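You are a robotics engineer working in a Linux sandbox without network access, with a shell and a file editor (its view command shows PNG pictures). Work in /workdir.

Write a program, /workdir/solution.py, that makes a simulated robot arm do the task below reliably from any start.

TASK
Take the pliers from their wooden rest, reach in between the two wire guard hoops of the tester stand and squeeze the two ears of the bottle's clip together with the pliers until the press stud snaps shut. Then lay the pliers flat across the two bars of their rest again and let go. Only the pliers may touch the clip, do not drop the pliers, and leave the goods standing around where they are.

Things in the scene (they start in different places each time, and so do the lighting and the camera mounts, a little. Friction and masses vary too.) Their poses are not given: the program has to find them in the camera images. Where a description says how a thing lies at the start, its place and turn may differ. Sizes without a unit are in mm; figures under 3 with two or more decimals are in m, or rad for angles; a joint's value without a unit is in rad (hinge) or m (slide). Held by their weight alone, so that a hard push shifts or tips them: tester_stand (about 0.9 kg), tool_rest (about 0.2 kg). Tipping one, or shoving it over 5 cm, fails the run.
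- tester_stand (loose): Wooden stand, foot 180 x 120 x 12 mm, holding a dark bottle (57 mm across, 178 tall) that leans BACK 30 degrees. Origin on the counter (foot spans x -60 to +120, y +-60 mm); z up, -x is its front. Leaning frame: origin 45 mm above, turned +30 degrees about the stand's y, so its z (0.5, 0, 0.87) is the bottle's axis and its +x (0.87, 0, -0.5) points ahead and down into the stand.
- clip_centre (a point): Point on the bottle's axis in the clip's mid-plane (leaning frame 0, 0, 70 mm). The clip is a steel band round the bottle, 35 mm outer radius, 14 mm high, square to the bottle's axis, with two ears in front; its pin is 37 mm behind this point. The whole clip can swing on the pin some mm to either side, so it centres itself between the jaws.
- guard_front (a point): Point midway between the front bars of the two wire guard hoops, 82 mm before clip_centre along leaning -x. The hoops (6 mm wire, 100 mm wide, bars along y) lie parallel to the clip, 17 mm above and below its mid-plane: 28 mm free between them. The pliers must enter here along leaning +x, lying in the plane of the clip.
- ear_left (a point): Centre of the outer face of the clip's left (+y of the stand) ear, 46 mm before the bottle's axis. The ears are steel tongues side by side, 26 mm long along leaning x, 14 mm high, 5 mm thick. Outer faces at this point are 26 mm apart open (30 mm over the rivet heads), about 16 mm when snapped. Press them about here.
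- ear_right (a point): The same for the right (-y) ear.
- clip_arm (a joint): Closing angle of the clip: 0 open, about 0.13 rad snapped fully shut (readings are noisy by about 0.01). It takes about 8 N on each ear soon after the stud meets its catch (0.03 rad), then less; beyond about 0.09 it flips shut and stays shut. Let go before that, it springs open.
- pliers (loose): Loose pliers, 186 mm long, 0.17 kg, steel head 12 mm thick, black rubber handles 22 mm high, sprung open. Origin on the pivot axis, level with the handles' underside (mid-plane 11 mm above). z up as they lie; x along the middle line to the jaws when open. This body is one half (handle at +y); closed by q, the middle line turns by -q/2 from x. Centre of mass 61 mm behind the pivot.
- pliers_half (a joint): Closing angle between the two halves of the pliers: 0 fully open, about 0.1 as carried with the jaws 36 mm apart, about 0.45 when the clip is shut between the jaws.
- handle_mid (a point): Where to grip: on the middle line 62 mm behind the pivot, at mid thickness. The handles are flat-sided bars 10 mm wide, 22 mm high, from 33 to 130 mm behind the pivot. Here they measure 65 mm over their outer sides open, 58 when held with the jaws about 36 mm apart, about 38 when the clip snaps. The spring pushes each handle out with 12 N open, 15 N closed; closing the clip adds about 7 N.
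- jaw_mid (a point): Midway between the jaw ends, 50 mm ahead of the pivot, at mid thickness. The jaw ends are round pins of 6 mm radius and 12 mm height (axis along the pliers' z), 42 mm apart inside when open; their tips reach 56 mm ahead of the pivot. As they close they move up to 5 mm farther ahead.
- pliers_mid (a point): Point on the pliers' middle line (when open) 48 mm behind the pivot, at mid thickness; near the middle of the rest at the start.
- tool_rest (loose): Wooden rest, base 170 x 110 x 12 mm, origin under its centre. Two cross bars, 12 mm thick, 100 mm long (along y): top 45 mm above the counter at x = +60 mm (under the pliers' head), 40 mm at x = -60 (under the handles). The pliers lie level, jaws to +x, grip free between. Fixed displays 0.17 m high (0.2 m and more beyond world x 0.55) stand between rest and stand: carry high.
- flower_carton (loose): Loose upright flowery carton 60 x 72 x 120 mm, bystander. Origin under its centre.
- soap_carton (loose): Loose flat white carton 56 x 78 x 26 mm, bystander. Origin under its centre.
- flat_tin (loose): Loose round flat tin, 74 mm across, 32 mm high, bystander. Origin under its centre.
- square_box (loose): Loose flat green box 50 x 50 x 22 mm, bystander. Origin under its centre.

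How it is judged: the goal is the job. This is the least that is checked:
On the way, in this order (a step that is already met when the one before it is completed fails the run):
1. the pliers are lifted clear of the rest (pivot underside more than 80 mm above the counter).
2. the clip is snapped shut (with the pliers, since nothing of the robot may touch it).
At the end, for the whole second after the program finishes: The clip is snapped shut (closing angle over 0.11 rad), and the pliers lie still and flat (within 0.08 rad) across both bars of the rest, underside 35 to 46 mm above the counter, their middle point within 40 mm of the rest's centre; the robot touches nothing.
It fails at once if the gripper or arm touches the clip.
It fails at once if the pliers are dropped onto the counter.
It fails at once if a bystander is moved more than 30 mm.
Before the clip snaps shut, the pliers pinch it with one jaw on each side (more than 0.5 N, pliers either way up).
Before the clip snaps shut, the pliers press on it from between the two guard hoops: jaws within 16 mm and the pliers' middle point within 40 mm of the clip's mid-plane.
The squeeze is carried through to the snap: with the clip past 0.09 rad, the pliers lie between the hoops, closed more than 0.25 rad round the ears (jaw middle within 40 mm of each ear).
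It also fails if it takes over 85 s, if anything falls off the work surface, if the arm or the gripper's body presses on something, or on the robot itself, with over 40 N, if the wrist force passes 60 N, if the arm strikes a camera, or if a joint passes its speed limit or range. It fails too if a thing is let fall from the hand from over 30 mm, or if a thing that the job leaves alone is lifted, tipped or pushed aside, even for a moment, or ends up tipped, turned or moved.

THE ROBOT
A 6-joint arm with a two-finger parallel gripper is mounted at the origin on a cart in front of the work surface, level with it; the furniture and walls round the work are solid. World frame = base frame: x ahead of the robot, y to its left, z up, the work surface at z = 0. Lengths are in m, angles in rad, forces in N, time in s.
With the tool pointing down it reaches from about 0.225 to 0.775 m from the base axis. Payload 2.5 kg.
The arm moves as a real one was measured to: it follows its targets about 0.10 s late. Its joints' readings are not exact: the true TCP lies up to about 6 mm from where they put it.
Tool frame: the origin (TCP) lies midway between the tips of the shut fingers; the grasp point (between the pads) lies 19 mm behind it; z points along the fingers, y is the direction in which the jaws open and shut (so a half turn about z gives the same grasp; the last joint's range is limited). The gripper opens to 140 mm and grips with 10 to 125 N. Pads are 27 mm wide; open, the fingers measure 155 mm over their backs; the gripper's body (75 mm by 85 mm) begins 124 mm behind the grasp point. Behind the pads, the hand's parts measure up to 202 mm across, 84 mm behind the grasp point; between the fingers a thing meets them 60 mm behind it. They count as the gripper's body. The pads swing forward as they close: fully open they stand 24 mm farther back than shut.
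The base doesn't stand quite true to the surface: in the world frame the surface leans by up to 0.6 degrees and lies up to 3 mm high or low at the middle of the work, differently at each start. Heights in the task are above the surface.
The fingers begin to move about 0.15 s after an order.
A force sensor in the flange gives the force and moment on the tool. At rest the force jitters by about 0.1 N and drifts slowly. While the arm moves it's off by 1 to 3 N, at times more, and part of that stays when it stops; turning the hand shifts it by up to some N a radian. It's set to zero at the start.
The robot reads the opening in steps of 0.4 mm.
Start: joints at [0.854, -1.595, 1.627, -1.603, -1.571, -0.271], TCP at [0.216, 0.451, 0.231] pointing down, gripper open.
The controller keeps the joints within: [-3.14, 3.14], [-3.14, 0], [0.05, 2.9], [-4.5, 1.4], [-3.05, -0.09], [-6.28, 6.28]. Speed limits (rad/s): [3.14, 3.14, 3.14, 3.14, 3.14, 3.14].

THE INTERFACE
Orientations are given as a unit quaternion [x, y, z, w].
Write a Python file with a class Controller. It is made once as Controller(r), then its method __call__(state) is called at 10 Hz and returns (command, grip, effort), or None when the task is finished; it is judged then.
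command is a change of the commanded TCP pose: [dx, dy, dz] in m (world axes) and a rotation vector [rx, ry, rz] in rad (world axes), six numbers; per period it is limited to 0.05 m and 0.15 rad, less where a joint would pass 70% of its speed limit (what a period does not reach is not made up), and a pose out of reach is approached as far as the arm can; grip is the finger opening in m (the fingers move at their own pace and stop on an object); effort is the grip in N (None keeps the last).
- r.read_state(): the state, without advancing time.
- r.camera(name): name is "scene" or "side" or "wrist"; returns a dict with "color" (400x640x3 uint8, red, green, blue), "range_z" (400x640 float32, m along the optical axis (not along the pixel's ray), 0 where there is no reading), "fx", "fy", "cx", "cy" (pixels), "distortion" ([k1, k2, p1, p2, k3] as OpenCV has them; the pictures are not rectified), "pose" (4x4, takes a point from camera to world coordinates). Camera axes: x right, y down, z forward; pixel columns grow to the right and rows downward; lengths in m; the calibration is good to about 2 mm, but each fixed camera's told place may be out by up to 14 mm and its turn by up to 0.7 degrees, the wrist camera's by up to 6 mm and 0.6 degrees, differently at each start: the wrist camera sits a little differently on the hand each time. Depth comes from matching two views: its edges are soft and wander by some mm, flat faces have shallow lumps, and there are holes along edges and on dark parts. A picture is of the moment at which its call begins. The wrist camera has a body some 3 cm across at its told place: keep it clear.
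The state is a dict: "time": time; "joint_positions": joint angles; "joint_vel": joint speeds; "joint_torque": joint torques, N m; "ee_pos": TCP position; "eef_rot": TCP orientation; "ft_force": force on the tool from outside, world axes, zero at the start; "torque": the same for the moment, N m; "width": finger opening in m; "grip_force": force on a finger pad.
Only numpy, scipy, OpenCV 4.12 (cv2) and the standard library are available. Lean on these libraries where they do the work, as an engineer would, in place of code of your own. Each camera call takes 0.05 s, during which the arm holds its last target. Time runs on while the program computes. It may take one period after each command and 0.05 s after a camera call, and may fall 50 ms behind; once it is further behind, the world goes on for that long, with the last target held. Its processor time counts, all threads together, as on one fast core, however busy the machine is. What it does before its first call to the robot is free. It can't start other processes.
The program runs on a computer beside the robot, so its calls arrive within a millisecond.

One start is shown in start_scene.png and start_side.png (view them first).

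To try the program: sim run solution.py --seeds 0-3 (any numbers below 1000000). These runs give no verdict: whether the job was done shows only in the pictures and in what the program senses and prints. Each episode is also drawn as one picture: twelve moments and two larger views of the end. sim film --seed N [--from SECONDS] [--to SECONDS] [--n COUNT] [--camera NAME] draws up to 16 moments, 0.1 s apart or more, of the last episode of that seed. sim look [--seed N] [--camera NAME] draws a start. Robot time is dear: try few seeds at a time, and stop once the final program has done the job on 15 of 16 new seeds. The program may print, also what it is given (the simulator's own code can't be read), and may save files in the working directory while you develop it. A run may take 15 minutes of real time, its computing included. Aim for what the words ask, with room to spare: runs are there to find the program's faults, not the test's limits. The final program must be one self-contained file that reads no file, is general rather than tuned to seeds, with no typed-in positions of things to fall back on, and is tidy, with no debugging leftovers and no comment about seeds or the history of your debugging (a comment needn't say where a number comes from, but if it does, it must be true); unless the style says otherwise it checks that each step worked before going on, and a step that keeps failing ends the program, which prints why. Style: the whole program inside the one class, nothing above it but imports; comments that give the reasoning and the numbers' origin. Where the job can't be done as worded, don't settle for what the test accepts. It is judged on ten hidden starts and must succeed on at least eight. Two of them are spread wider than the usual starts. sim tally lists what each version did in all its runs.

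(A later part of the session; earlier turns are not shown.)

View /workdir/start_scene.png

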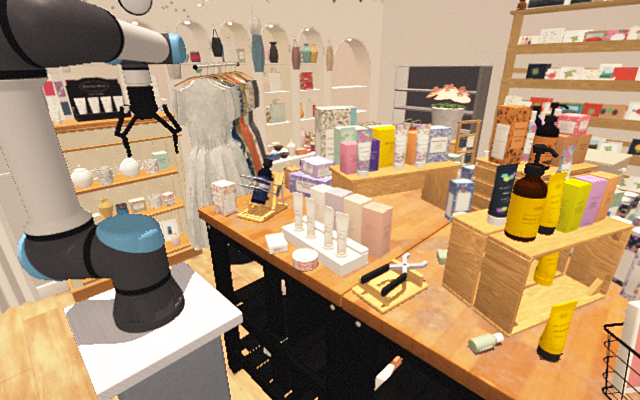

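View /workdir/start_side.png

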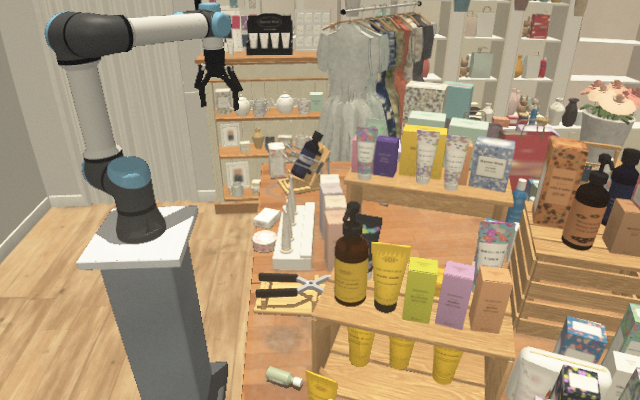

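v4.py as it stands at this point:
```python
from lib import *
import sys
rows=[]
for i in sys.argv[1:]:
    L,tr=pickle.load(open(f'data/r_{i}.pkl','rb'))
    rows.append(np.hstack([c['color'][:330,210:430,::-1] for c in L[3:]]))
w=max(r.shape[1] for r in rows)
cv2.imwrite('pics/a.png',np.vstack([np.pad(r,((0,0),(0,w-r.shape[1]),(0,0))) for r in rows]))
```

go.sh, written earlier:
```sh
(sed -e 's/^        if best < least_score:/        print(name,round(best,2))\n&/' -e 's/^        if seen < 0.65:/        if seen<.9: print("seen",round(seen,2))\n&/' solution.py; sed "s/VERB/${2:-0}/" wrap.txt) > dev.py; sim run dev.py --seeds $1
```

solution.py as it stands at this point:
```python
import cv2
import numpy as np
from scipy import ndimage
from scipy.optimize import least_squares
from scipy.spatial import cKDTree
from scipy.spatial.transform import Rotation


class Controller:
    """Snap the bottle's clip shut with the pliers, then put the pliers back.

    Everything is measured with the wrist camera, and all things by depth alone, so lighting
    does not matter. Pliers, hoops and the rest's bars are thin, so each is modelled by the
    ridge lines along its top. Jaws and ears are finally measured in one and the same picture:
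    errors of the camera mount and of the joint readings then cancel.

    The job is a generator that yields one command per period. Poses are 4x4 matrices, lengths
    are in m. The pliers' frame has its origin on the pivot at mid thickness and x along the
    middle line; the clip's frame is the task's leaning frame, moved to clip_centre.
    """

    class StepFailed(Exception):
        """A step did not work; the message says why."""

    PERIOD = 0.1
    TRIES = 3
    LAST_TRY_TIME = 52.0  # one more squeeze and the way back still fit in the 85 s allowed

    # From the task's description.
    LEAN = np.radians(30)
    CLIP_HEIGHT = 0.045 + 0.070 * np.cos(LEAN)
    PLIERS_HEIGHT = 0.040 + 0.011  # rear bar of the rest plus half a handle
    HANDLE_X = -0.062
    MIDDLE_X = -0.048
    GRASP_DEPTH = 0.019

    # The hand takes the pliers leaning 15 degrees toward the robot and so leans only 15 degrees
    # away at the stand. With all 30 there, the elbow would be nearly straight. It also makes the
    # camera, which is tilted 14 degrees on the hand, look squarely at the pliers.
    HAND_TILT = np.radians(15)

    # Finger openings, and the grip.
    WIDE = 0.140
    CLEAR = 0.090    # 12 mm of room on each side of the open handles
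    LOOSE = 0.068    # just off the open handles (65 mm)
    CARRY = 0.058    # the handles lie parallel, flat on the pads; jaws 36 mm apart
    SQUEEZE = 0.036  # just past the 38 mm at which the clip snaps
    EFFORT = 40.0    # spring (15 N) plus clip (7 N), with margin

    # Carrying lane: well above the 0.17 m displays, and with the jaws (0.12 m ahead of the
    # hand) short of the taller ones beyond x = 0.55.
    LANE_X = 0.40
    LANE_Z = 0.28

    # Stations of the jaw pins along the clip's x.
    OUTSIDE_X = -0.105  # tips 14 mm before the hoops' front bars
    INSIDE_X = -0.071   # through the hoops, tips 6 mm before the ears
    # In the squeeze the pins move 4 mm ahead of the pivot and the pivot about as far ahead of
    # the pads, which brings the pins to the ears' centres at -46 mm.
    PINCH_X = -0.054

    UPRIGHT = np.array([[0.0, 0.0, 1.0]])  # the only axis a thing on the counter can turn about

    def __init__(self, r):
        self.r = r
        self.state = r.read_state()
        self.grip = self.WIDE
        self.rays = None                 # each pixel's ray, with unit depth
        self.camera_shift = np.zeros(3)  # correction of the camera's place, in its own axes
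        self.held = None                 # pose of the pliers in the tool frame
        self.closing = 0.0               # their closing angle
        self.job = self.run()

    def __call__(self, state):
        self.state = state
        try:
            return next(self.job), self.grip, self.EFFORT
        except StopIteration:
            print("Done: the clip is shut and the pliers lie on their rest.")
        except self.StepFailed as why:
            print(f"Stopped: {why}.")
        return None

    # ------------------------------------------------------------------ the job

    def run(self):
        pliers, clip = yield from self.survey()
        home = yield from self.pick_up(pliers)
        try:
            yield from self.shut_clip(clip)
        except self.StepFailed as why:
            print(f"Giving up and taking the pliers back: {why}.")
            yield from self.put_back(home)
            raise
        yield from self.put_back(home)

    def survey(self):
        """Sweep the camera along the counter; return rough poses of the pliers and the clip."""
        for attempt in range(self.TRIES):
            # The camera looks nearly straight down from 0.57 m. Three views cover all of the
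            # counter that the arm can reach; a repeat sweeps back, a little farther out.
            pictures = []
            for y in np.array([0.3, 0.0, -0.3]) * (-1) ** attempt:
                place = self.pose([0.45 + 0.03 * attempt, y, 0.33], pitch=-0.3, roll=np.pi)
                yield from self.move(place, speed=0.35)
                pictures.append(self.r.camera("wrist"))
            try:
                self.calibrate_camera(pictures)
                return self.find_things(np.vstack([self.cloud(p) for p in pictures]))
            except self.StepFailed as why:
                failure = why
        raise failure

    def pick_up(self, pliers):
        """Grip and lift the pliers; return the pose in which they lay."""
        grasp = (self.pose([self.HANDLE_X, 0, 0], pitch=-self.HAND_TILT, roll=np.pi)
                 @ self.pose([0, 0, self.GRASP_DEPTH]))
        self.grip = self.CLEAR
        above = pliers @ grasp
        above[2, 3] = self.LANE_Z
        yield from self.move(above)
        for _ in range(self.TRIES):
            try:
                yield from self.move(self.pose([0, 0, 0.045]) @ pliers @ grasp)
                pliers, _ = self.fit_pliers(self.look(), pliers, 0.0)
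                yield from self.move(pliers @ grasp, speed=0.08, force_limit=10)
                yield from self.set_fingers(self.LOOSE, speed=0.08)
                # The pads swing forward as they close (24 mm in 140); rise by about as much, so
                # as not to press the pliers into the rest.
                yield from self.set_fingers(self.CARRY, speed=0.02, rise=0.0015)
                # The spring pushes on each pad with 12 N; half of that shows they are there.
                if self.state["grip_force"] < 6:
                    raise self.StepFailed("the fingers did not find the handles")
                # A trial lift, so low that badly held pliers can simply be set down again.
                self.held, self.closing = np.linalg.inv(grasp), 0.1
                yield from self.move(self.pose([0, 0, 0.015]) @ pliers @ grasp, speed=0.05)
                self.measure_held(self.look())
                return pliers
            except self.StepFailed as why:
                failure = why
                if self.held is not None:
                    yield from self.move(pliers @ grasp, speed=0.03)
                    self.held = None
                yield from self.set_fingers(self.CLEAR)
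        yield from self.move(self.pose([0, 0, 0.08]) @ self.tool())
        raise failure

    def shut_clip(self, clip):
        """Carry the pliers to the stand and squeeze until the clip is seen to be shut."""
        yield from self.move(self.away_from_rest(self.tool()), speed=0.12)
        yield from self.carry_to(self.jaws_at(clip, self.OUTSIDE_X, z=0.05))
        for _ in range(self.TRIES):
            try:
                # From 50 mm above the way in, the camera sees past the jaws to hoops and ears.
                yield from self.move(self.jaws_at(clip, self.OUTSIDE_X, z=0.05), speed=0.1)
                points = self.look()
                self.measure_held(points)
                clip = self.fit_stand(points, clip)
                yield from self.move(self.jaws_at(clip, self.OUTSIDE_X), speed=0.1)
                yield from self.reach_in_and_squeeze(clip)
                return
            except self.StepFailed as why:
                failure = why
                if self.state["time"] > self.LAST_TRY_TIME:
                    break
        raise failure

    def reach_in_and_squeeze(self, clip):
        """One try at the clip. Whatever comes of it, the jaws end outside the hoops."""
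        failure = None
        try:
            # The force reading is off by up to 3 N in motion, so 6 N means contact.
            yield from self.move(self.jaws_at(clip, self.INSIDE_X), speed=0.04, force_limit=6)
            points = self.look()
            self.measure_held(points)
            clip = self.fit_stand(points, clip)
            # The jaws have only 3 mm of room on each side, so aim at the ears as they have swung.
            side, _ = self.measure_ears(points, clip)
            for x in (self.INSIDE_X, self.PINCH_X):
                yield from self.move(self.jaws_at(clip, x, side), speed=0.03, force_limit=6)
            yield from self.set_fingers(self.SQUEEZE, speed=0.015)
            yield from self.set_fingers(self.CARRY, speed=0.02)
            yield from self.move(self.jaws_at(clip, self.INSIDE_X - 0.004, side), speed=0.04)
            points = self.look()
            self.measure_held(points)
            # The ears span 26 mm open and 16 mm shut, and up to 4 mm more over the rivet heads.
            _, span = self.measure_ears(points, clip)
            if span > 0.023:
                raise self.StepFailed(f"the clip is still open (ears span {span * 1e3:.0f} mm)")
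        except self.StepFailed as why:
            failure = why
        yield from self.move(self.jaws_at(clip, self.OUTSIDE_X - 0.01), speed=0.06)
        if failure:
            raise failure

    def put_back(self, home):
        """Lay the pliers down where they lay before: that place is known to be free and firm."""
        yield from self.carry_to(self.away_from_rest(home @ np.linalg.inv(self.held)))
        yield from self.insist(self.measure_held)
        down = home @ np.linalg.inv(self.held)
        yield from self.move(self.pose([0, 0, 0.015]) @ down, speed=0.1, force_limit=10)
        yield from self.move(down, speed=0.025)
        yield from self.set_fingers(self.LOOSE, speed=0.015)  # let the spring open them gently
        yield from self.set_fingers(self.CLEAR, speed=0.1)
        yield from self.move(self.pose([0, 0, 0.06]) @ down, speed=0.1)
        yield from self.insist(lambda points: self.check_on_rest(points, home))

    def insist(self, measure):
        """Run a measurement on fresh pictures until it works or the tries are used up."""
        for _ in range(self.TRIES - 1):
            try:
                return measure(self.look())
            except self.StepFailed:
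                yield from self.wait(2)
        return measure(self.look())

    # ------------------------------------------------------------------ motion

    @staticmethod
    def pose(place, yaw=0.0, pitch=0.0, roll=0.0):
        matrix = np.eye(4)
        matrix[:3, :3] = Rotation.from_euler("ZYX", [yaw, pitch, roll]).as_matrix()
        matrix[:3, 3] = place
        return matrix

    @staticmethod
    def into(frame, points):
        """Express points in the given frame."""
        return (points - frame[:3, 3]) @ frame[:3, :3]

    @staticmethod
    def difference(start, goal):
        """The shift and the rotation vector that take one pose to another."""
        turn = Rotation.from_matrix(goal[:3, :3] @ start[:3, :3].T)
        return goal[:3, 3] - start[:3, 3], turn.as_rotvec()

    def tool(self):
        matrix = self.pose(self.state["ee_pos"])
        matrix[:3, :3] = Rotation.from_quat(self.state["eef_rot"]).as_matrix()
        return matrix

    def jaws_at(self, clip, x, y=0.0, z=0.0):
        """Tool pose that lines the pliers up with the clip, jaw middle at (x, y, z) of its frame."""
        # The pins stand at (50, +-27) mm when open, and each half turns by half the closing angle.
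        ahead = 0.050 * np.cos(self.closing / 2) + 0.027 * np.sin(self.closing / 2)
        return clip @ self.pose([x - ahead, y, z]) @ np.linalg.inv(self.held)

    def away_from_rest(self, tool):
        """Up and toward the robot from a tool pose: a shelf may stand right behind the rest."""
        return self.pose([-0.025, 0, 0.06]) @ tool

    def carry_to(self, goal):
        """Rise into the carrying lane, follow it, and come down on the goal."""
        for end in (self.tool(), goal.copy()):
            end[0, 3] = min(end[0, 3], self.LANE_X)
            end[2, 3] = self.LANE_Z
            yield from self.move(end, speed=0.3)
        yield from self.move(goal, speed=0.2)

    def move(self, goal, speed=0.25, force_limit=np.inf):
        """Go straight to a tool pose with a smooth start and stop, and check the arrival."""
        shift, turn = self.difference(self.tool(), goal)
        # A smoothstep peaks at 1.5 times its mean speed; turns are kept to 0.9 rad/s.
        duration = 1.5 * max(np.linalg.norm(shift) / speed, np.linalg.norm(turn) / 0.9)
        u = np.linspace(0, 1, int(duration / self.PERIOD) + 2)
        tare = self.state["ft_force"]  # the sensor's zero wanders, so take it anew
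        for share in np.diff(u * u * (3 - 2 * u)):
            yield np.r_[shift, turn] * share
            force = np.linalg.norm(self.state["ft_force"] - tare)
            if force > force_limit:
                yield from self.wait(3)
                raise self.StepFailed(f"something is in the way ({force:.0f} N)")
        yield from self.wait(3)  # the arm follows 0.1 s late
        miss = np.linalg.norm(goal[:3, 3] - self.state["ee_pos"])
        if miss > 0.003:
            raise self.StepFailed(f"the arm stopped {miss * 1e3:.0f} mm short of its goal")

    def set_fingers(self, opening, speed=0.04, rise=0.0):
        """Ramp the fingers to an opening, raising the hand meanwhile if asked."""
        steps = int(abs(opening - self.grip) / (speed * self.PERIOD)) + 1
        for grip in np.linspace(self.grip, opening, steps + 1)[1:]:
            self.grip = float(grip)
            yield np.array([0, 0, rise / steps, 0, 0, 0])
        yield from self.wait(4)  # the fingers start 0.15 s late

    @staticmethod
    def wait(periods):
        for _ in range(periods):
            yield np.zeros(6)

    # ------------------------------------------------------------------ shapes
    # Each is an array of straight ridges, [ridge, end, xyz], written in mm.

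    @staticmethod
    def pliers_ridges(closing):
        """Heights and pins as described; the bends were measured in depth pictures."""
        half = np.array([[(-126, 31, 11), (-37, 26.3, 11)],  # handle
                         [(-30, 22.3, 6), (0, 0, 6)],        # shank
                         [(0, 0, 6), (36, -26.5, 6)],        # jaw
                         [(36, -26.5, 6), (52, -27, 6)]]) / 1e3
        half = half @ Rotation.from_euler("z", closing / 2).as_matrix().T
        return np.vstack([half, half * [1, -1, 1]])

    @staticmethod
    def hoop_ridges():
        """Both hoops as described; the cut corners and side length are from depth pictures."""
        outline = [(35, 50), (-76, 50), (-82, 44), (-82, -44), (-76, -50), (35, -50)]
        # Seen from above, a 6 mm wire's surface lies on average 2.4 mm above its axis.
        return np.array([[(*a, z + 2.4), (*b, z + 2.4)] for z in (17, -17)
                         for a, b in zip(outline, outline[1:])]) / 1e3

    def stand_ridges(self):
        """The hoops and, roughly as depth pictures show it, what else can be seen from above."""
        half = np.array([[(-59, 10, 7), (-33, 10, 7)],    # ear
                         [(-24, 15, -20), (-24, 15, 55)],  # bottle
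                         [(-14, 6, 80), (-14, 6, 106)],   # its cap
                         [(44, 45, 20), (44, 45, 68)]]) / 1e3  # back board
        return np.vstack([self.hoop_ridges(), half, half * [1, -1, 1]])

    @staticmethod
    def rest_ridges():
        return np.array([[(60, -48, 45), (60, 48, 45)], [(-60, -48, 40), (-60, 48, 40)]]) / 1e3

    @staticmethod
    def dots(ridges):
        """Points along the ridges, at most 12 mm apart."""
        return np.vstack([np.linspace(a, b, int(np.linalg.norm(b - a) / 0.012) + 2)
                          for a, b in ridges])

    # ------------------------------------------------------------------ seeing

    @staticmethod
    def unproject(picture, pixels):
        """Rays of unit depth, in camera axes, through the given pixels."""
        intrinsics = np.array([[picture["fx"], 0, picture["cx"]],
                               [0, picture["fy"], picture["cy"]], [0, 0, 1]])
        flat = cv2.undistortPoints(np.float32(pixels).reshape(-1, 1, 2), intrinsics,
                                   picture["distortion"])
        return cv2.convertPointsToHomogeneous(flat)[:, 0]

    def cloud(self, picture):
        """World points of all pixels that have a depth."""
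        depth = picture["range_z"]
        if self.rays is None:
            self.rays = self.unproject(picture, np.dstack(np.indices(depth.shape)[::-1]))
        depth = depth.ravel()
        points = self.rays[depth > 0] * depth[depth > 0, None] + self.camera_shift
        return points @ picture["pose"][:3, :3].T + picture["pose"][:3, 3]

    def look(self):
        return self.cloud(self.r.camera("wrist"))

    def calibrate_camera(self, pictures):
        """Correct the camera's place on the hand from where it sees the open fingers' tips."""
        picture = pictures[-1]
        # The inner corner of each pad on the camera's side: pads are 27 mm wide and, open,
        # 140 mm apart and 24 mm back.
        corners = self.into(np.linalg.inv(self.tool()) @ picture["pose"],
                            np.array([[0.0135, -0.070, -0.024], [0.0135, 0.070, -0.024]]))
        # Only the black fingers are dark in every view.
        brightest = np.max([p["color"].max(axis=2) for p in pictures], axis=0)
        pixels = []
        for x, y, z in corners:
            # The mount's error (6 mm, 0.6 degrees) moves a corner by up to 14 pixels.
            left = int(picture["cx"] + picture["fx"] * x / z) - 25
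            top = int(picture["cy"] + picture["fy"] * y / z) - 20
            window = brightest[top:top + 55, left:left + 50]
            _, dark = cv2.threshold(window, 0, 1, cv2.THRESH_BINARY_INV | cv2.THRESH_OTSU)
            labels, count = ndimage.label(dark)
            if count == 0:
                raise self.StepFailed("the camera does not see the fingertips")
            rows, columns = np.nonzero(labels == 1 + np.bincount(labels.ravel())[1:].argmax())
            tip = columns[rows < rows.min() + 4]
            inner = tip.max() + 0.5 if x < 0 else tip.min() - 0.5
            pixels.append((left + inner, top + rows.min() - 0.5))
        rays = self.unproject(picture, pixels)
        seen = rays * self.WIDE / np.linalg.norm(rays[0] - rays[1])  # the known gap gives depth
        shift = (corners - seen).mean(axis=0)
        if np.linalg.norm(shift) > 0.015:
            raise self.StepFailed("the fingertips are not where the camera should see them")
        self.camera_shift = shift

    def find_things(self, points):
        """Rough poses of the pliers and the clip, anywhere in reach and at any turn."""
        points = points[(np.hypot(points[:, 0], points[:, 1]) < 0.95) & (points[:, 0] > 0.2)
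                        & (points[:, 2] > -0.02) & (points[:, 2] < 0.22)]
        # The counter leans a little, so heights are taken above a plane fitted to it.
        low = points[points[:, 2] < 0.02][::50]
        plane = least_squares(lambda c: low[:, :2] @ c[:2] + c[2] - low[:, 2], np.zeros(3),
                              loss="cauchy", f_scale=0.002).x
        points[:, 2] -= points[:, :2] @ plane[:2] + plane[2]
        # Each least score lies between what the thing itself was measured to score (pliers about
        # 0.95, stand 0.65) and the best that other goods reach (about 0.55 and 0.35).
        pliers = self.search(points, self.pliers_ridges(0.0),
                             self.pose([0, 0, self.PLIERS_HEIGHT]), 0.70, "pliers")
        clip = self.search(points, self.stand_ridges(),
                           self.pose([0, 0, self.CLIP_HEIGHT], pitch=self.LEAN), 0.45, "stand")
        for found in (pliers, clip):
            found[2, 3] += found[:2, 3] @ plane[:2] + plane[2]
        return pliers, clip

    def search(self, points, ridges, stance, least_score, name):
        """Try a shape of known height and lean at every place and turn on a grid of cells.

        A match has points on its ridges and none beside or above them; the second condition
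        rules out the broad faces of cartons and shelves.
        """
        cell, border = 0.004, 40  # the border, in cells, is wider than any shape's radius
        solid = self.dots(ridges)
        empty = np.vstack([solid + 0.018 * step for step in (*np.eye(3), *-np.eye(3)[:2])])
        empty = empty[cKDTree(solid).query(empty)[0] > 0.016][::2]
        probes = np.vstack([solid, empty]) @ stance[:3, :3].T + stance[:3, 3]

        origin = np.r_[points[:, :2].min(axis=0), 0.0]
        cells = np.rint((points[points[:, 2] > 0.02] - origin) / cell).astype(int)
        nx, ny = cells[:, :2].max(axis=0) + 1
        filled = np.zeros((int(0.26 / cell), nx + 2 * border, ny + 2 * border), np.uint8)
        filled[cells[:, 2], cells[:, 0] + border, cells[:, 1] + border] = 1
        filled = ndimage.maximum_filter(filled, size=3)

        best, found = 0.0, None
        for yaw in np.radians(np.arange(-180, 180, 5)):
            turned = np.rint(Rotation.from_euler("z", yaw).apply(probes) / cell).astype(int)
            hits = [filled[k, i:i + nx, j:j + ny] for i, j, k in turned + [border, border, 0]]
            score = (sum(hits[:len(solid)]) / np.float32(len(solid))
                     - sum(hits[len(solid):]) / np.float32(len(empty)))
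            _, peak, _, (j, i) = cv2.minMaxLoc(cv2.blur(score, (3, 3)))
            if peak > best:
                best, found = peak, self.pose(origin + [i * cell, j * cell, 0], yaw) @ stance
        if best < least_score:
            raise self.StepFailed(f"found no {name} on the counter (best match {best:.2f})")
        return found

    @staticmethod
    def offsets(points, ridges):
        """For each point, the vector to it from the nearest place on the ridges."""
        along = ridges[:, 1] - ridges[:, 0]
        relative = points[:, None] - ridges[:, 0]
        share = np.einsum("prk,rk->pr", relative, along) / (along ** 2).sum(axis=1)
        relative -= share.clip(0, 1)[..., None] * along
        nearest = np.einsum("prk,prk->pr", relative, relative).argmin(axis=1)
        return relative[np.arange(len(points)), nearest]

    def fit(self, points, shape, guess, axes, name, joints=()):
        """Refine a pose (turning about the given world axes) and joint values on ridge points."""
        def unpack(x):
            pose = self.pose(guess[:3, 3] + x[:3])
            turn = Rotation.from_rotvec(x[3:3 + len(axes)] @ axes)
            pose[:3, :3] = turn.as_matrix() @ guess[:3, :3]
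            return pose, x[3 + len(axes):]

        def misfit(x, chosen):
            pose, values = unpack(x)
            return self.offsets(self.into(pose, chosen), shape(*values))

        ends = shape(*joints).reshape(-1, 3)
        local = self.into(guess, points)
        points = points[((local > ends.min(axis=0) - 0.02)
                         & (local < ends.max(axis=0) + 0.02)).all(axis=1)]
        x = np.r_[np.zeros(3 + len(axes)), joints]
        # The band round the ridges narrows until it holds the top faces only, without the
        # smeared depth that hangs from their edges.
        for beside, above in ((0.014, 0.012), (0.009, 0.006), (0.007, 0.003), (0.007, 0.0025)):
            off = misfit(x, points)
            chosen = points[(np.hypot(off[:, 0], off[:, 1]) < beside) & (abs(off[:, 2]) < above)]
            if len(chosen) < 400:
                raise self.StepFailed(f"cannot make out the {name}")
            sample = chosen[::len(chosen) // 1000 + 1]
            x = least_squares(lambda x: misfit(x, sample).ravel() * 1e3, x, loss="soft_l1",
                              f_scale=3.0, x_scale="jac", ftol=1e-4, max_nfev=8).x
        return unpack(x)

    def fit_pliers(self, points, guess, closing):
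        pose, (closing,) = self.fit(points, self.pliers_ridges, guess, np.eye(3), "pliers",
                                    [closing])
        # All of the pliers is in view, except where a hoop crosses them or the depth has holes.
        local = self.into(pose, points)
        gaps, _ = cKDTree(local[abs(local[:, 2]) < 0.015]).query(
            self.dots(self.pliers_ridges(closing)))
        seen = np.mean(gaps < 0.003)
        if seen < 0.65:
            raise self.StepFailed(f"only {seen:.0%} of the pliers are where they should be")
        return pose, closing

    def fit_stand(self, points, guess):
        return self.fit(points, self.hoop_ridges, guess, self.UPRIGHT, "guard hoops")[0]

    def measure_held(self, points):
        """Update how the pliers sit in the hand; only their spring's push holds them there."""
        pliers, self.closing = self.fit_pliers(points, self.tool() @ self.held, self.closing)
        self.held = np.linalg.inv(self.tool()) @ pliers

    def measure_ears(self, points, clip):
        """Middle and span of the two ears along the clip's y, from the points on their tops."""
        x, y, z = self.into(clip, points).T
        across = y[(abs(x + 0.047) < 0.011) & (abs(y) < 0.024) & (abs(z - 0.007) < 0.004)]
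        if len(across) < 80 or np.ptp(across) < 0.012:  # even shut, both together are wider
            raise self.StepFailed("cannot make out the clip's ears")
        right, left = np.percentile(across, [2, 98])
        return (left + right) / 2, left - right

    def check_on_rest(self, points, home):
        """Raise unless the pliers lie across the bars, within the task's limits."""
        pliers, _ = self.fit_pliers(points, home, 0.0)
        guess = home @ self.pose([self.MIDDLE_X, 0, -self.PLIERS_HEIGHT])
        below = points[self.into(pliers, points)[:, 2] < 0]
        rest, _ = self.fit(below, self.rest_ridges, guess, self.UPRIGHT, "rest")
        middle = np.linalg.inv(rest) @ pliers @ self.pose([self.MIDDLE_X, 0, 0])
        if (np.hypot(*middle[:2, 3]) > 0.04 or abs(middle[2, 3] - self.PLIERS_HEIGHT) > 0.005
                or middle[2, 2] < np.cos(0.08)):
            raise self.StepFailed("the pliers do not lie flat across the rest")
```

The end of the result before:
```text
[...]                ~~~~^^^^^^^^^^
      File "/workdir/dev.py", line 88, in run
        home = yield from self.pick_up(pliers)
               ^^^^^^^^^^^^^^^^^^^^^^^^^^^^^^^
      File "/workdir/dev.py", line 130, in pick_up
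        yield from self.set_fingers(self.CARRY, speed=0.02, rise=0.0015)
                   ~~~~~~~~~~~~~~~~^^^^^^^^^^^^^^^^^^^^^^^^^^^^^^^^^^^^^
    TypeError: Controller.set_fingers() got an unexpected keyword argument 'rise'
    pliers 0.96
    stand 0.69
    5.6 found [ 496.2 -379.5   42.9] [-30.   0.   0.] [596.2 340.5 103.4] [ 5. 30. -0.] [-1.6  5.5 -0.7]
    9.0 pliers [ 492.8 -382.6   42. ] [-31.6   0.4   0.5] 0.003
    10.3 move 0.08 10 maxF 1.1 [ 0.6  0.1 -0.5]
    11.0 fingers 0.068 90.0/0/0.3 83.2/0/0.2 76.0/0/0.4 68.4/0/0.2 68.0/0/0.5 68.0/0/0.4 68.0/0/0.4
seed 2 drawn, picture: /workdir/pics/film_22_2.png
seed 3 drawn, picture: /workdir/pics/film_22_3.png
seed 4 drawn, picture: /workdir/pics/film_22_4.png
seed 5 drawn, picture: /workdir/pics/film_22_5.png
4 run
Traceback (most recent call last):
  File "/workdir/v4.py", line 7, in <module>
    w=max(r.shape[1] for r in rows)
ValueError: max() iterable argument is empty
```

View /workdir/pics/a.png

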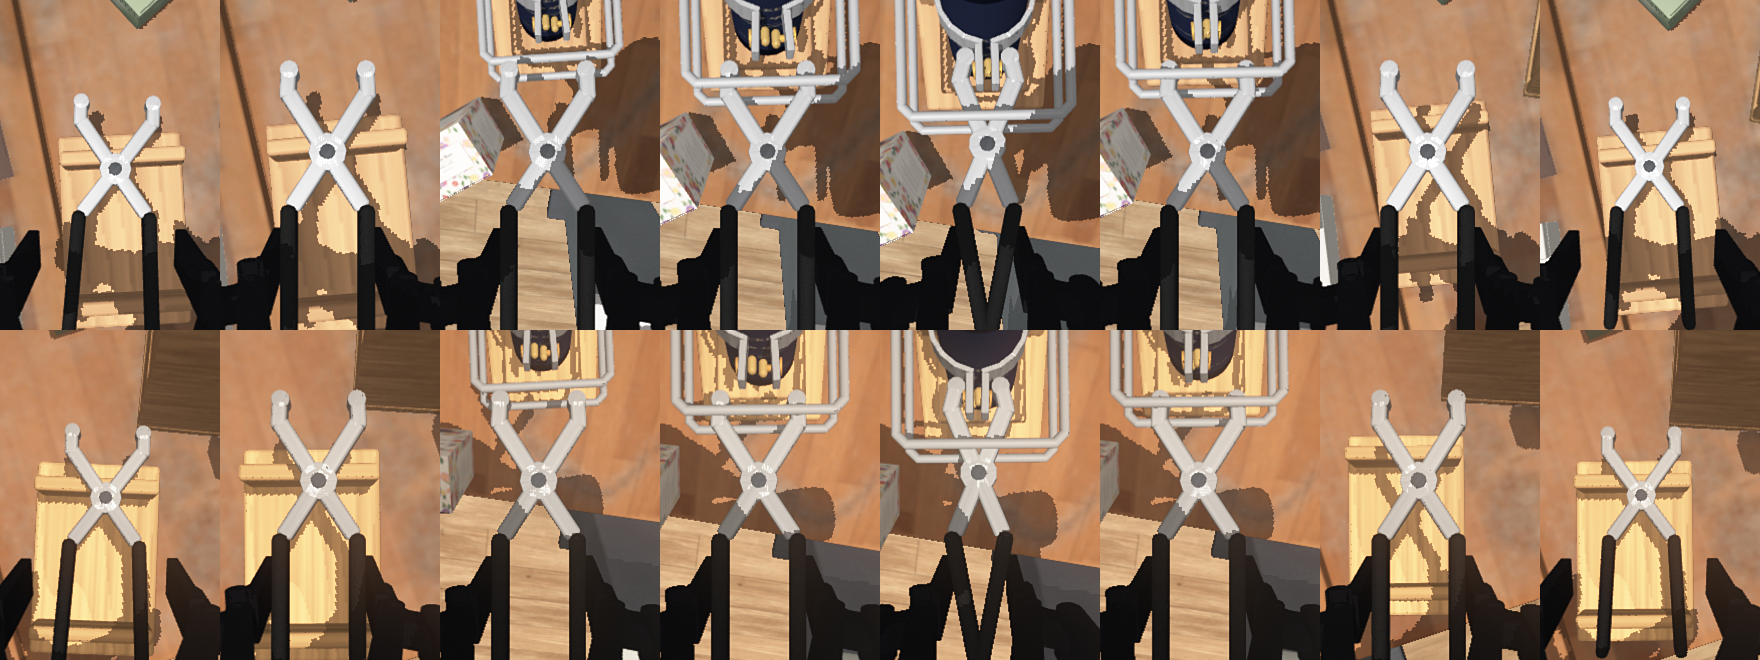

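```bash
cd /workdir; sed -i 's/def set_fingers(s,o,speed=.04)/def set_fingers(s,o,speed=.04,rise=0)/; s/super().set_fingers(o,speed)/super().set_fingers(o,speed,rise)/' wrap.txt; sed -i 's/LOOSE = 0.068/LOOSE = 0.069/' solution.py
bash go.sh 2-5 1 > out.txt; grep -v -e "fingers 0.09" -e "move 0.1" out.txt; python3 v4.py $(grep -o "id [0-9]*" out.txt | cut -c4-)
```

View /workdir/pics/a.png

```text
seed 2: ran (42.82 s, 0.87 s of it while the program computed)
  peaks (forces smoothed over 0.04 s; joint_speed as a share of its limit): {'wrist_N': 3.51, 'joint_speed': 0.31}
  printed:
    pliers 0.95
    stand 0.66
    5.6 found [ 550.7 -386.4   41.4] [-10.   0.   0.] [586.7 289.6  99.3] [40. 30. -0.] [-1.6 -3.3 -0.8]
    8.7 pliers [ 546.5 -385.6   41.5] [-11.1  -0.1   0.4] 0.0
    10.0 move 0.08 10 maxF 0.8 [-0.3  0.2 -0.1]
    10.7 fingers 0.069 90.0/0/0.2 83.5/0/0.2 76.4/0/0.1 69.6/0/0.1 69.2/0/0.1 69.2/0/0.1 69.2/0/0.3
    11.7 fingers 0.058 69.2/0/0.3 67.3/4/0.7 65.8/10/0.9 63.9/10/0.7 62.0/10/0.9 60.1/10/0.7 58.6/12/0.9 58.6/12/1.0 58.6/12/0.8 58.6/12/1.0
    12.5 move 0.05 inf maxF 2.8 [ 0.3  0.8 -2. ]
    12.5 held [ 2.1  0.3 -1.3] [-0.1  0.  -0. ] q 0.110 w 58.6 F 11.9
    19.5 held [ 2.2  0.3 -1.1] [0.1 0.  0.1] q 0.107 w 58.6 F 11.9
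    19.5 stand [584.9 289.4 101.1] [39.4 30.   0. ] | pliers in it [-154.1   -2.1   49.4] [ 0.7 -0.  -0.3]
    22.3 move 0.04 6 maxF 1.2 [-0.4 -0.3  0.1]
    22.3 held [ 2.1  0.5 -1.2] [0.1 0.  0.1] q 0.111 w 58.6 F 11.9
    22.3 stand [584.6 289.4 101.5] [39.4 30.   0. ] | pliers in it [-1.221e+02 -1.000e-01 -2.000e-01] [-0.1  0.   0.1]
    22.3 ears [-1.  26.2]
    22.9 move 0.03 6 maxF 0.3 [-0.2  0.  -0.1]
    24.1 move 0.03 6 maxF 0.7 [-0.1 -0.3  0.6]
    26.0 fingers 0.036 58.6/12/0.2 57.1/13/0.4 55.6/14/0.3 54.1/15/0.4 52.5/15/0.4 51.4/15/0.2 49.9/15/0.1 48.4/15/0.1 46.9/16/0.2 45.4/16/0.4 43.8/17/0.4 42.7/23/1.6 41.6/29/3.4 40.1/29/3.2 38.2/16/0.4 36.7/16/0.4 36.7/16/0.5 36.7/16/0.6 36.7/16/0.6
    26.0 squeezed [-100.1   -1.2   -1.7] [ 0.2 -0.4  0.2] 0.49015665450329504
    27.7 fingers 0.058 36.7/16/0.4 37.8/16/0.4 39.7/16/0.6 41.6/16/0.4 43.5/16/0.7 45.4/15/0.7 47.2/15/0.6 48.8/15/0.7 50.7/15/0.7 52.5/15/0.6 54.4/14/0.8 56.3/14/0.7 58.2/12/0.5 58.2/12/0.8 58.2/12/0.9 58.2/12/0.6
    28.8 move 0.04 inf maxF 1.4 [ 0.8  0.6 -0.3]
    28.8 held [ 2.2  0.1 -1.2] [-0.1 -0.   0.1] q 0.114 w 58.2 F 12.2
    28.8 ears [-0.  15.9]
    30.2 move 0.06 inf maxF 1.2 [-0.4  0.1 -0.1]
    35.9 held [ 2.3  0.4 -1.3] [-0.   0.   0.1] q 0.110 w 58.2 F 12.3
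    38.3 move 0.025 inf maxF 3.9 [-1.2  0.8  3.4]
    39.5 fingers 0.069 58.2/13/0.1 59.3/10/3.7 60.9/10/3.8 62.0/10/3.7 63.5/10/3.5 65.0/10/3.6 66.2/10/3.5 67.7/2/3.5 68.8/0/2.4 69.2/0/2.3 69.2/0/2.4 69.2/0/2.5
    41.4 pliers [ 543.8 -385.5   41.5] [-11.2  -0.    0.5] -0.001
    Done: the clip is shut and the pliers lie on their rest.
    41.4 id 13908 min elbow 1.38
seed 3: ran (41.95 s, 0.9 s of it while the program computed)
  peaks (forces smoothed over 0.04 s; joint_speed as a share of its limit): {'wrist_N': 3.7, 'joint_speed': 0.31}
  printed:
    pliers 0.97
    stand 0.64
    5.6 found [ 514.7 -370.4   39.6] [-10.   0.   0.] [626.7 197.6  97.6] [30. 30. -0.] [-0.1 -0.1  3.8]
    8.5 pliers [ 510.5 -371.1   41.1] [-11.8  -0.5   0.8] 0.001
    9.8 move 0.08 10 maxF 0.8 [0.  0.1 0.1]
    10.5 fingers 0.069 90.0/0/0.2 83.5/0/0.2 76.4/0/0.2 69.6/0/0.3 69.2/0/0.2 69.2/0/0.2 69.2/0/0.2
    11.5 fingers 0.058 69.2/0/0.5 67.3/4/0.8 65.8/10/0.8 63.9/10/0.4 62.0/10/0.6 60.1/11/1.1 58.6/13/0.6 58.6/13/0.4 58.6/13/0.5 58.6/13/0.3
    12.3 move 0.05 inf maxF 3.2 [ 0.  -0.4 -2.8]
    12.3 held [ 2.3 -0.2 -1.3] [-0.1 -0.  -0.2] q 0.111 w 58.6 F 12.0
    19.0 held [ 2.3 -0.2 -1.3] [-0.1 -0.  -0.1] q 0.111 w 58.6 F 11.9
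    19.0 stand [625.9 199.3  98.1] [29.1 30.  -0. ] | pliers in it [-156.1   -3.5   49.5] [ 0.7  0.  -0.4]
    21.8 move 0.04 6 maxF 1.3 [-0.5 -0.5  0.1]
    21.8 held [ 2.2 -0.3 -1.2] [-0.1 -0.  -0.1] q 0.111 w 58.6 F 11.9
    21.8 stand [626.1 198.8  98.4] [29.3 30.   0. ] | pliers in it [-122.4    0.8   -0.2] [-0.1  0.   0.1]
    21.8 ears [-1.4 26.9]
    22.5 move 0.03 6 maxF 0.8 [ 0.2  0.6 -0.4]
    23.7 move 0.03 6 maxF 0.7 [-0.  -0.6 -0.1]
    25.6 fingers 0.036 58.6/12/0.2 57.1/14/0.4 55.6/14/0.2 54.1/15/0.1 52.5/15/0.2 51.4/15/0.3 49.9/15/0.4 48.4/15/0.3 46.9/16/0.3 45.4/16/0.7 43.8/18/0.9 42.7/23/2.0 41.6/28/3.7 40.1/29/3.3 38.2/16/0.9 36.7/16/1.0 36.7/16/0.9 36.7/16/0.8 36.7/16/0.9
    25.6 squeezed [-100.5   -1.2   -1.8] [-0.  -0.3 -0.3] 0.49391156886402854
    27.3 fingers 0.058 36.7/16/0.2 37.8/16/0.4 39.7/16/0.4 41.6/16/0.6 43.5/16/0.4 45.4/15/0.4 47.2/15/0.4 48.8/15/0.5 50.7/15/0.4 52.5/15/0.2 54.4/15/0.6 56.3/14/0.4 58.2/12/0.7 58.2/12/0.4 58.2/12/0.6 58.2/12/0.6
    28.4 move 0.04 inf maxF 1.3 [ 0.8  0.  -0.3]
    28.4 held [ 2.1 -0.3 -1.2] [-0.1 -0.1 -0.1] q 0.115 w 58.2 F 12.3
    28.4 ears [ 0. 15.]
    29.8 move 0.06 inf maxF 0.9 [0.5 0.2 0.3]
    35.0 held [ 2.2 -0.2 -1.3] [-0.2  0.   0. ] q 0.116 w 58.2 F 12.4
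    37.4 move 0.025 inf maxF 4.9 [-0.8  1.3  4.6]
    38.6 fingers 0.069 58.2/13/0.2 59.3/10/3.9 60.9/10/4.7 62.0/10/4.3 63.5/10/4.6 65.0/10/4.6 66.2/10/4.7 67.7/1/4.3 68.8/0/3.1 69.2/0/3.5 69.2/0/3.4 69.2/0/3.3
    40.5 pliers [ 508.4 -370.6   40.9] [-11.6  -0.4   0.8] -0.002
    Done: the clip is shut and the pliers lie on their rest.
    40.5 id 4020 min elbow 1.38
seed 4: ran (42.72 s, 0.87 s of it while the program computed)
  peaks (forces smoothed over 0.04 s; joint_speed as a share of its limit): {'wrist_N': 3.91, 'joint_speed': 0.31}
  printed:
    pliers 0.96
    stand 0.65
    5.6 found [ 513.6 -341.3   50.2] [0. 0. 0.] [549.6 302.7 103.1] [15. 30. -0.] [-0.3  2.8 -2.6]
    8.4 pliers [ 507.  -342.8   49.6] [-2.2  0.3  0.1] 0.002
    9.7 move 0.08 10 maxF 1.2 [ 0.1 -0.5  0.2]
    10.4 fingers 0.069 90.0/0/0.3 83.5/0/0.2 76.4/0/0.3 69.6/0/0.2 69.2/0/0.0 69.2/0/0.1 69.2/0/0.2
    11.4 fingers 0.058 69.2/0/0.2 67.3/4/0.9 65.8/10/0.4 63.9/10/0.3 62.0/10/0.8 60.1/11/0.8 58.6/12/0.9 58.6/12/0.4 58.6/12/0.5 58.6/12/0.8
    12.2 move 0.05 inf maxF 3.0 [ 0.5 -0.4 -2.7]
    12.2 held [ 2.2  0.1 -1.5] [-0. -0. -0.] q 0.112 w 58.6 F 11.8
    19.1 held [ 2.1  0.1 -1.5] [0.1 0.  0. ] q 0.114 w 58.6 F 11.7
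    19.1 stand [549.7 304.3 103.2] [16.5 30.   0. ] | pliers in it [-156.8    1.5   49.6] [-1.2  0.   0.8]
    21.9 move 0.04 6 maxF 1.1 [-0.3  0.   0.2]
    21.9 held [ 2.  -0.1 -1.4] [ 0. -0. -0.] q 0.112 w 58.6 F 11.7
    21.9 stand [549.9 303.6 103.3] [17. 30.  0.] | pliers in it [-122.5    1.4    0. ] [-0.5 -0.   0.2]
    21.9 ears [-0.1 26.5]
    22.5 move 0.03 6 maxF 0.6 [ 0.   0.4 -0.5]
    23.7 move 0.03 6 maxF 1.1 [-0.3 -0.8 -0.2]
    25.6 fingers 0.036 58.6/12/0.2 57.1/14/0.4 55.6/14/0.4 54.1/15/0.2 52.5/15/0.1 51.4/15/0.3 49.9/15/0.2 48.4/15/0.3 46.9/16/0.3 45.4/16/0.4 43.8/17/0.5 42.7/23/1.6 41.6/28/3.2 40.1/30/3.1 38.2/16/0.5 36.7/16/0.5 36.7/16/0.3 36.7/16/0.4 36.7/16/0.4
    25.6 squeezed [-1.002e+02  1.000e-01 -1.800e+00] [ 0.1 -0.2  0.2] 0.4888249196520884
    27.4 fingers 0.058 36.7/16/0.2 37.8/16/0.4 39.7/16/0.3 41.6/16/0.2 43.5/16/0.4 45.4/15/0.3 47.2/15/0.4 48.8/15/0.4 50.7/15/0.3 52.5/15/0.3 54.4/14/0.5 56.3/14/0.3 58.2/12/0.3 58.2/12/0.2 58.2/12/0.1 58.2/12/0.3
    28.5 move 0.04 inf maxF 1.3 [ 1.2 -0.2 -0.5]
    28.5 held [ 2.1  0.1 -1.4] [-0.   0.1  0.1] q 0.117 w 58.2 F 12.1
    28.5 ears [ 1.6 14.9]
    29.9 move 0.06 inf maxF 1.0 [-0.2  0.1 -0.3]
    35.7 held [ 2.3 -0.  -1.5] [ 0.1  0.1 -0.1] q 0.118 w 58.2 F 12.2
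    38.2 move 0.025 inf maxF 2.2 [-0.6  0.5  2. ]
    39.4 fingers 0.069 58.2/12/0.3 59.3/11/2.6 60.9/10/2.6 62.0/10/2.5 63.5/10/2.5 65.0/10/2.5 66.2/10/2.4 67.7/1/2.6 68.8/0/1.4 69.2/0/1.2 69.2/0/1.3 69.2/0/1.4
    41.3 pliers [ 504.8 -342.6   49.5] [-1.9  0.4  0.1] 0.002
    Done: the clip is shut and the pliers lie on their rest.
    41.3 id 4530 min elbow 1.32
seed 5: ran (43.97 s, 0.92 s of it while the program computed)
  peaks (forces smoothed over 0.04 s; joint_speed as a share of its limit): {'wrist_N': 3.83, 'joint_speed': 0.31}
  printed:
    pliers 0.96
    stand 0.69
    5.6 found [ 496.2 -379.5   42.9] [-30.   0.   0.] [596.2 340.5 103.4] [ 5. 30. -0.] [-1.6  5.5 -0.7]
    9.0 pliers [ 492.8 -382.6   42. ] [-31.6   0.4   0.5] 0.003
    10.3 move 0.08 10 maxF 1.1 [ 0.6  0.1 -0.5]
    11.0 fingers 0.069 90.0/0/0.3 83.5/0/0.2 76.4/0/0.4 69.6/0/0.2 69.2/0/0.3 69.2/0/0.2 69.2/0/0.3
    12.0 fingers 0.058 69.2/0/0.2 67.3/4/0.7 65.8/10/0.8 63.9/10/1.0 62.0/10/0.7 60.1/10/1.0 58.6/12/0.7 58.6/12/0.8 58.6/12/0.8 58.6/12/0.9
    12.8 move 0.05 inf maxF 2.2 [-0.1  0.2 -1.4]
    12.8 held [ 2.  -0.1 -1.3] [-0. -0.  0.] q 0.110 w 58.6 F 11.8
    20.1 held [ 2.1 -0.1 -1.3] [-0.1 -0.  -0. ] q 0.113 w 58.6 F 11.8
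    20.1 stand [596.  340.6 103.4] [ 6.9 30.  -0. ] | pliers in it [-156.1    3.6   50.1] [-1.7  0.   0.9]
    22.9 move 0.04 6 maxF 1.1 [-0.8  0.3 -0.1]
    22.9 held [ 2.1 -0.2 -1.3] [-0.1 -0.  -0.1] q 0.114 w 58.6 F 11.8
    22.9 stand [595.8 340.5 103.6] [ 7. 30.  0.] | pliers in it [-1.222e+02  2.000e-01 -1.000e-01] [-0.1 -0.  -0. ]
    22.9 ears [ 0.4 26.8]
    23.5 move 0.03 6 maxF 0.4 [-0.1 -0.3 -0.1]
    24.7 move 0.03 6 maxF 0.6 [-0.2  0.1 -0. ]
    26.6 fingers 0.036 58.6/12/0.2 57.1/14/0.3 55.6/14/0.3 54.1/15/0.3 52.5/15/0.1 51.4/15/0.3 49.9/15/0.3 48.4/15/0.3 46.9/16/0.2 45.4/16/0.6 43.8/18/0.5 42.7/23/1.8 41.6/28/3.3 40.1/29/3.2 38.2/16/0.6 36.7/16/0.5 36.7/16/0.5 36.7/16/0.7 36.7/16/0.6
    26.6 squeezed [-100.3    0.6   -1.6] [ 0.3 -0.3  0.4] 0.49406090226741767
    28.3 fingers 0.058 36.7/16/0.1 37.8/16/0.4 39.7/16/0.3 41.6/16/0.5 43.5/16/0.2 45.4/16/0.4 47.2/15/0.5 48.8/15/0.3 50.7/15/0.4 52.5/15/0.4 54.4/15/0.4 56.3/14/0.6 58.2/12/0.6 58.2/12/0.5 58.2/12/0.4 58.2/12/0.5
    29.4 move 0.04 inf maxF 0.8 [0.6 0.2 0.2]
    29.4 held [ 2.1 -0.3 -1.3] [-0.2 -0.   0. ] q 0.118 w 58.2 F 12.2
    29.4 ears [ 2.3 15.9]
    30.9 move 0.06 inf maxF 0.9 [-0.3 -0.2 -0.1]
    37.1 held [ 2.1 -0.2 -1.4] [-0. -0. -0.] q 0.118 w 58.2 F 12.2
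    39.4 move 0.025 inf maxF 3.5 [-0.9  0.9  2.9]
    40.6 fingers 0.069 58.2/12/0.2 59.3/11/2.9 60.9/10/3.0 62.0/10/2.9 63.5/10/2.9 65.0/10/2.9 66.2/10/3.1 67.7/1/3.2 68.8/0/2.0 69.2/0/1.6 69.2/0/1.6 69.2/0/1.6
    42.5 pliers [ 491.1 -381.6   42.1] [-31.6   0.3   0.6] 0.003
    Done: the clip is shut and the pliers lie on their rest.
    42.5 id 57678 min elbow 1.2
seed 2 drawn, picture: /workdir/pics/film_26_2.png
seed 3 drawn, picture: /workdir/pics/film_26_3.png
seed 4 drawn, picture: /workdir/pics/film_26_4.png
seed 5 drawn, picture: /workdir/pics/film_26_5.png
4 run
```

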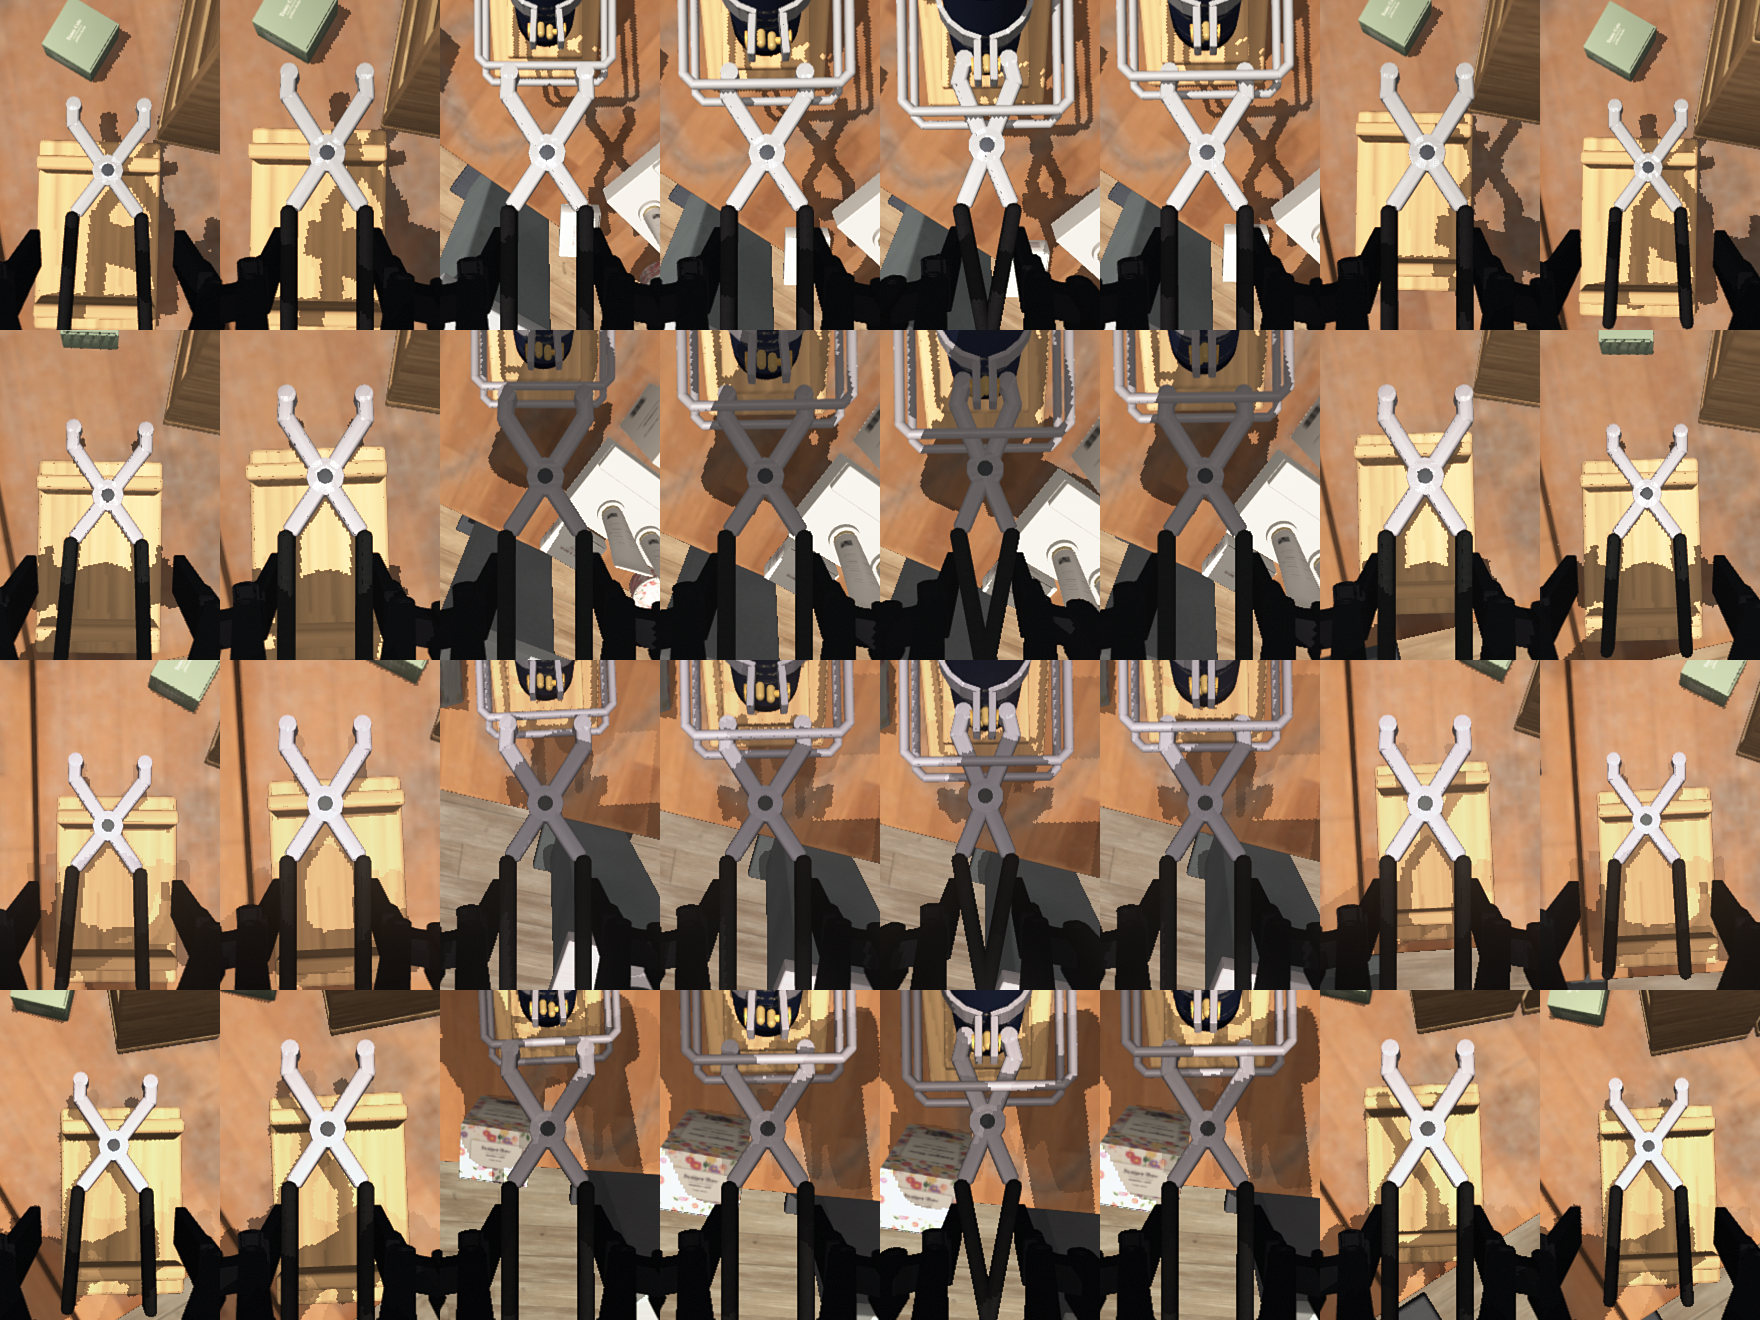

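```bash
cd /workdir; python3 - <<'E'
s=open('solution.py').read()
def rep(a,b):
    global s
    assert s.count(a)==1,a
    s=s.replace(a,b)
rep("EFFORT = 40.0    # spring (15 N) plus clip (7 N), with margin","EFFORT = 45.0    # half as much again as the 30 N the pads were measured to need for the snap")
rep('''    Everything is measured with the wrist camera, and all things by depth alone, so lighting
    does not matter. Pliers, hoops and the rest's bars are thin, so each is modelled by the
    ridge lines along its top. Jaws and ears are finally measured in one and the same picture:
    errors of the camera mount and of the joint readings then cancel.
''','''    The things are found in the wrist camera's depth pictures, which shadows hardly disturb.
    Pliers, hoops and the rest's bars are thin, so each is modelled by the ridge lines along its
    top. Jaws and ears are finally measured in one and the same picture: errors of the camera
    mount and of the joint readings then cancel.
''')
rep("by up to 14 pixels","by up to some 15 pixels")
rep("def set_fingers(self, opening, speed=0.04","def set_fingers(self, opening, speed=0.04")
rep('''            if len(chosen) < 400:
''','''            if len(chosen) < 400:  # a close view gives several times as many
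''')
rep('''        if np.linalg.norm(shift) > 0.015:
''','''        if np.linalg.norm(shift) > 0.015:  # more than the mount's error can explain
''')
open('solution.py','w').write(s)
E
(cat solution.py; echo; echo "Controller.SQUEEZE=0.048") > shortsqueeze.py; sim run shortsqueeze.py --seeds 6; awk 'length>100' solution.py
```

```text
seed 6: ran (62.27 s, 1.27 s of it while the program computed)
  peaks (forces smoothed over 0.04 s; joint_speed as a share of its limit): {'wrist_N': 4.06, 'joint_speed': 0.31}
  printed:
    Giving up and taking the pliers back: the clip is still open (ears span 27 mm).
    Stopped: the clip is still open (ears span 27 mm).
seed 6 drawn, picture: /workdir/pics/film_27_6.png
1 run
        """Tool pose that lines the pliers up with the clip, jaw middle at (x, y, z) of its frame."""
```

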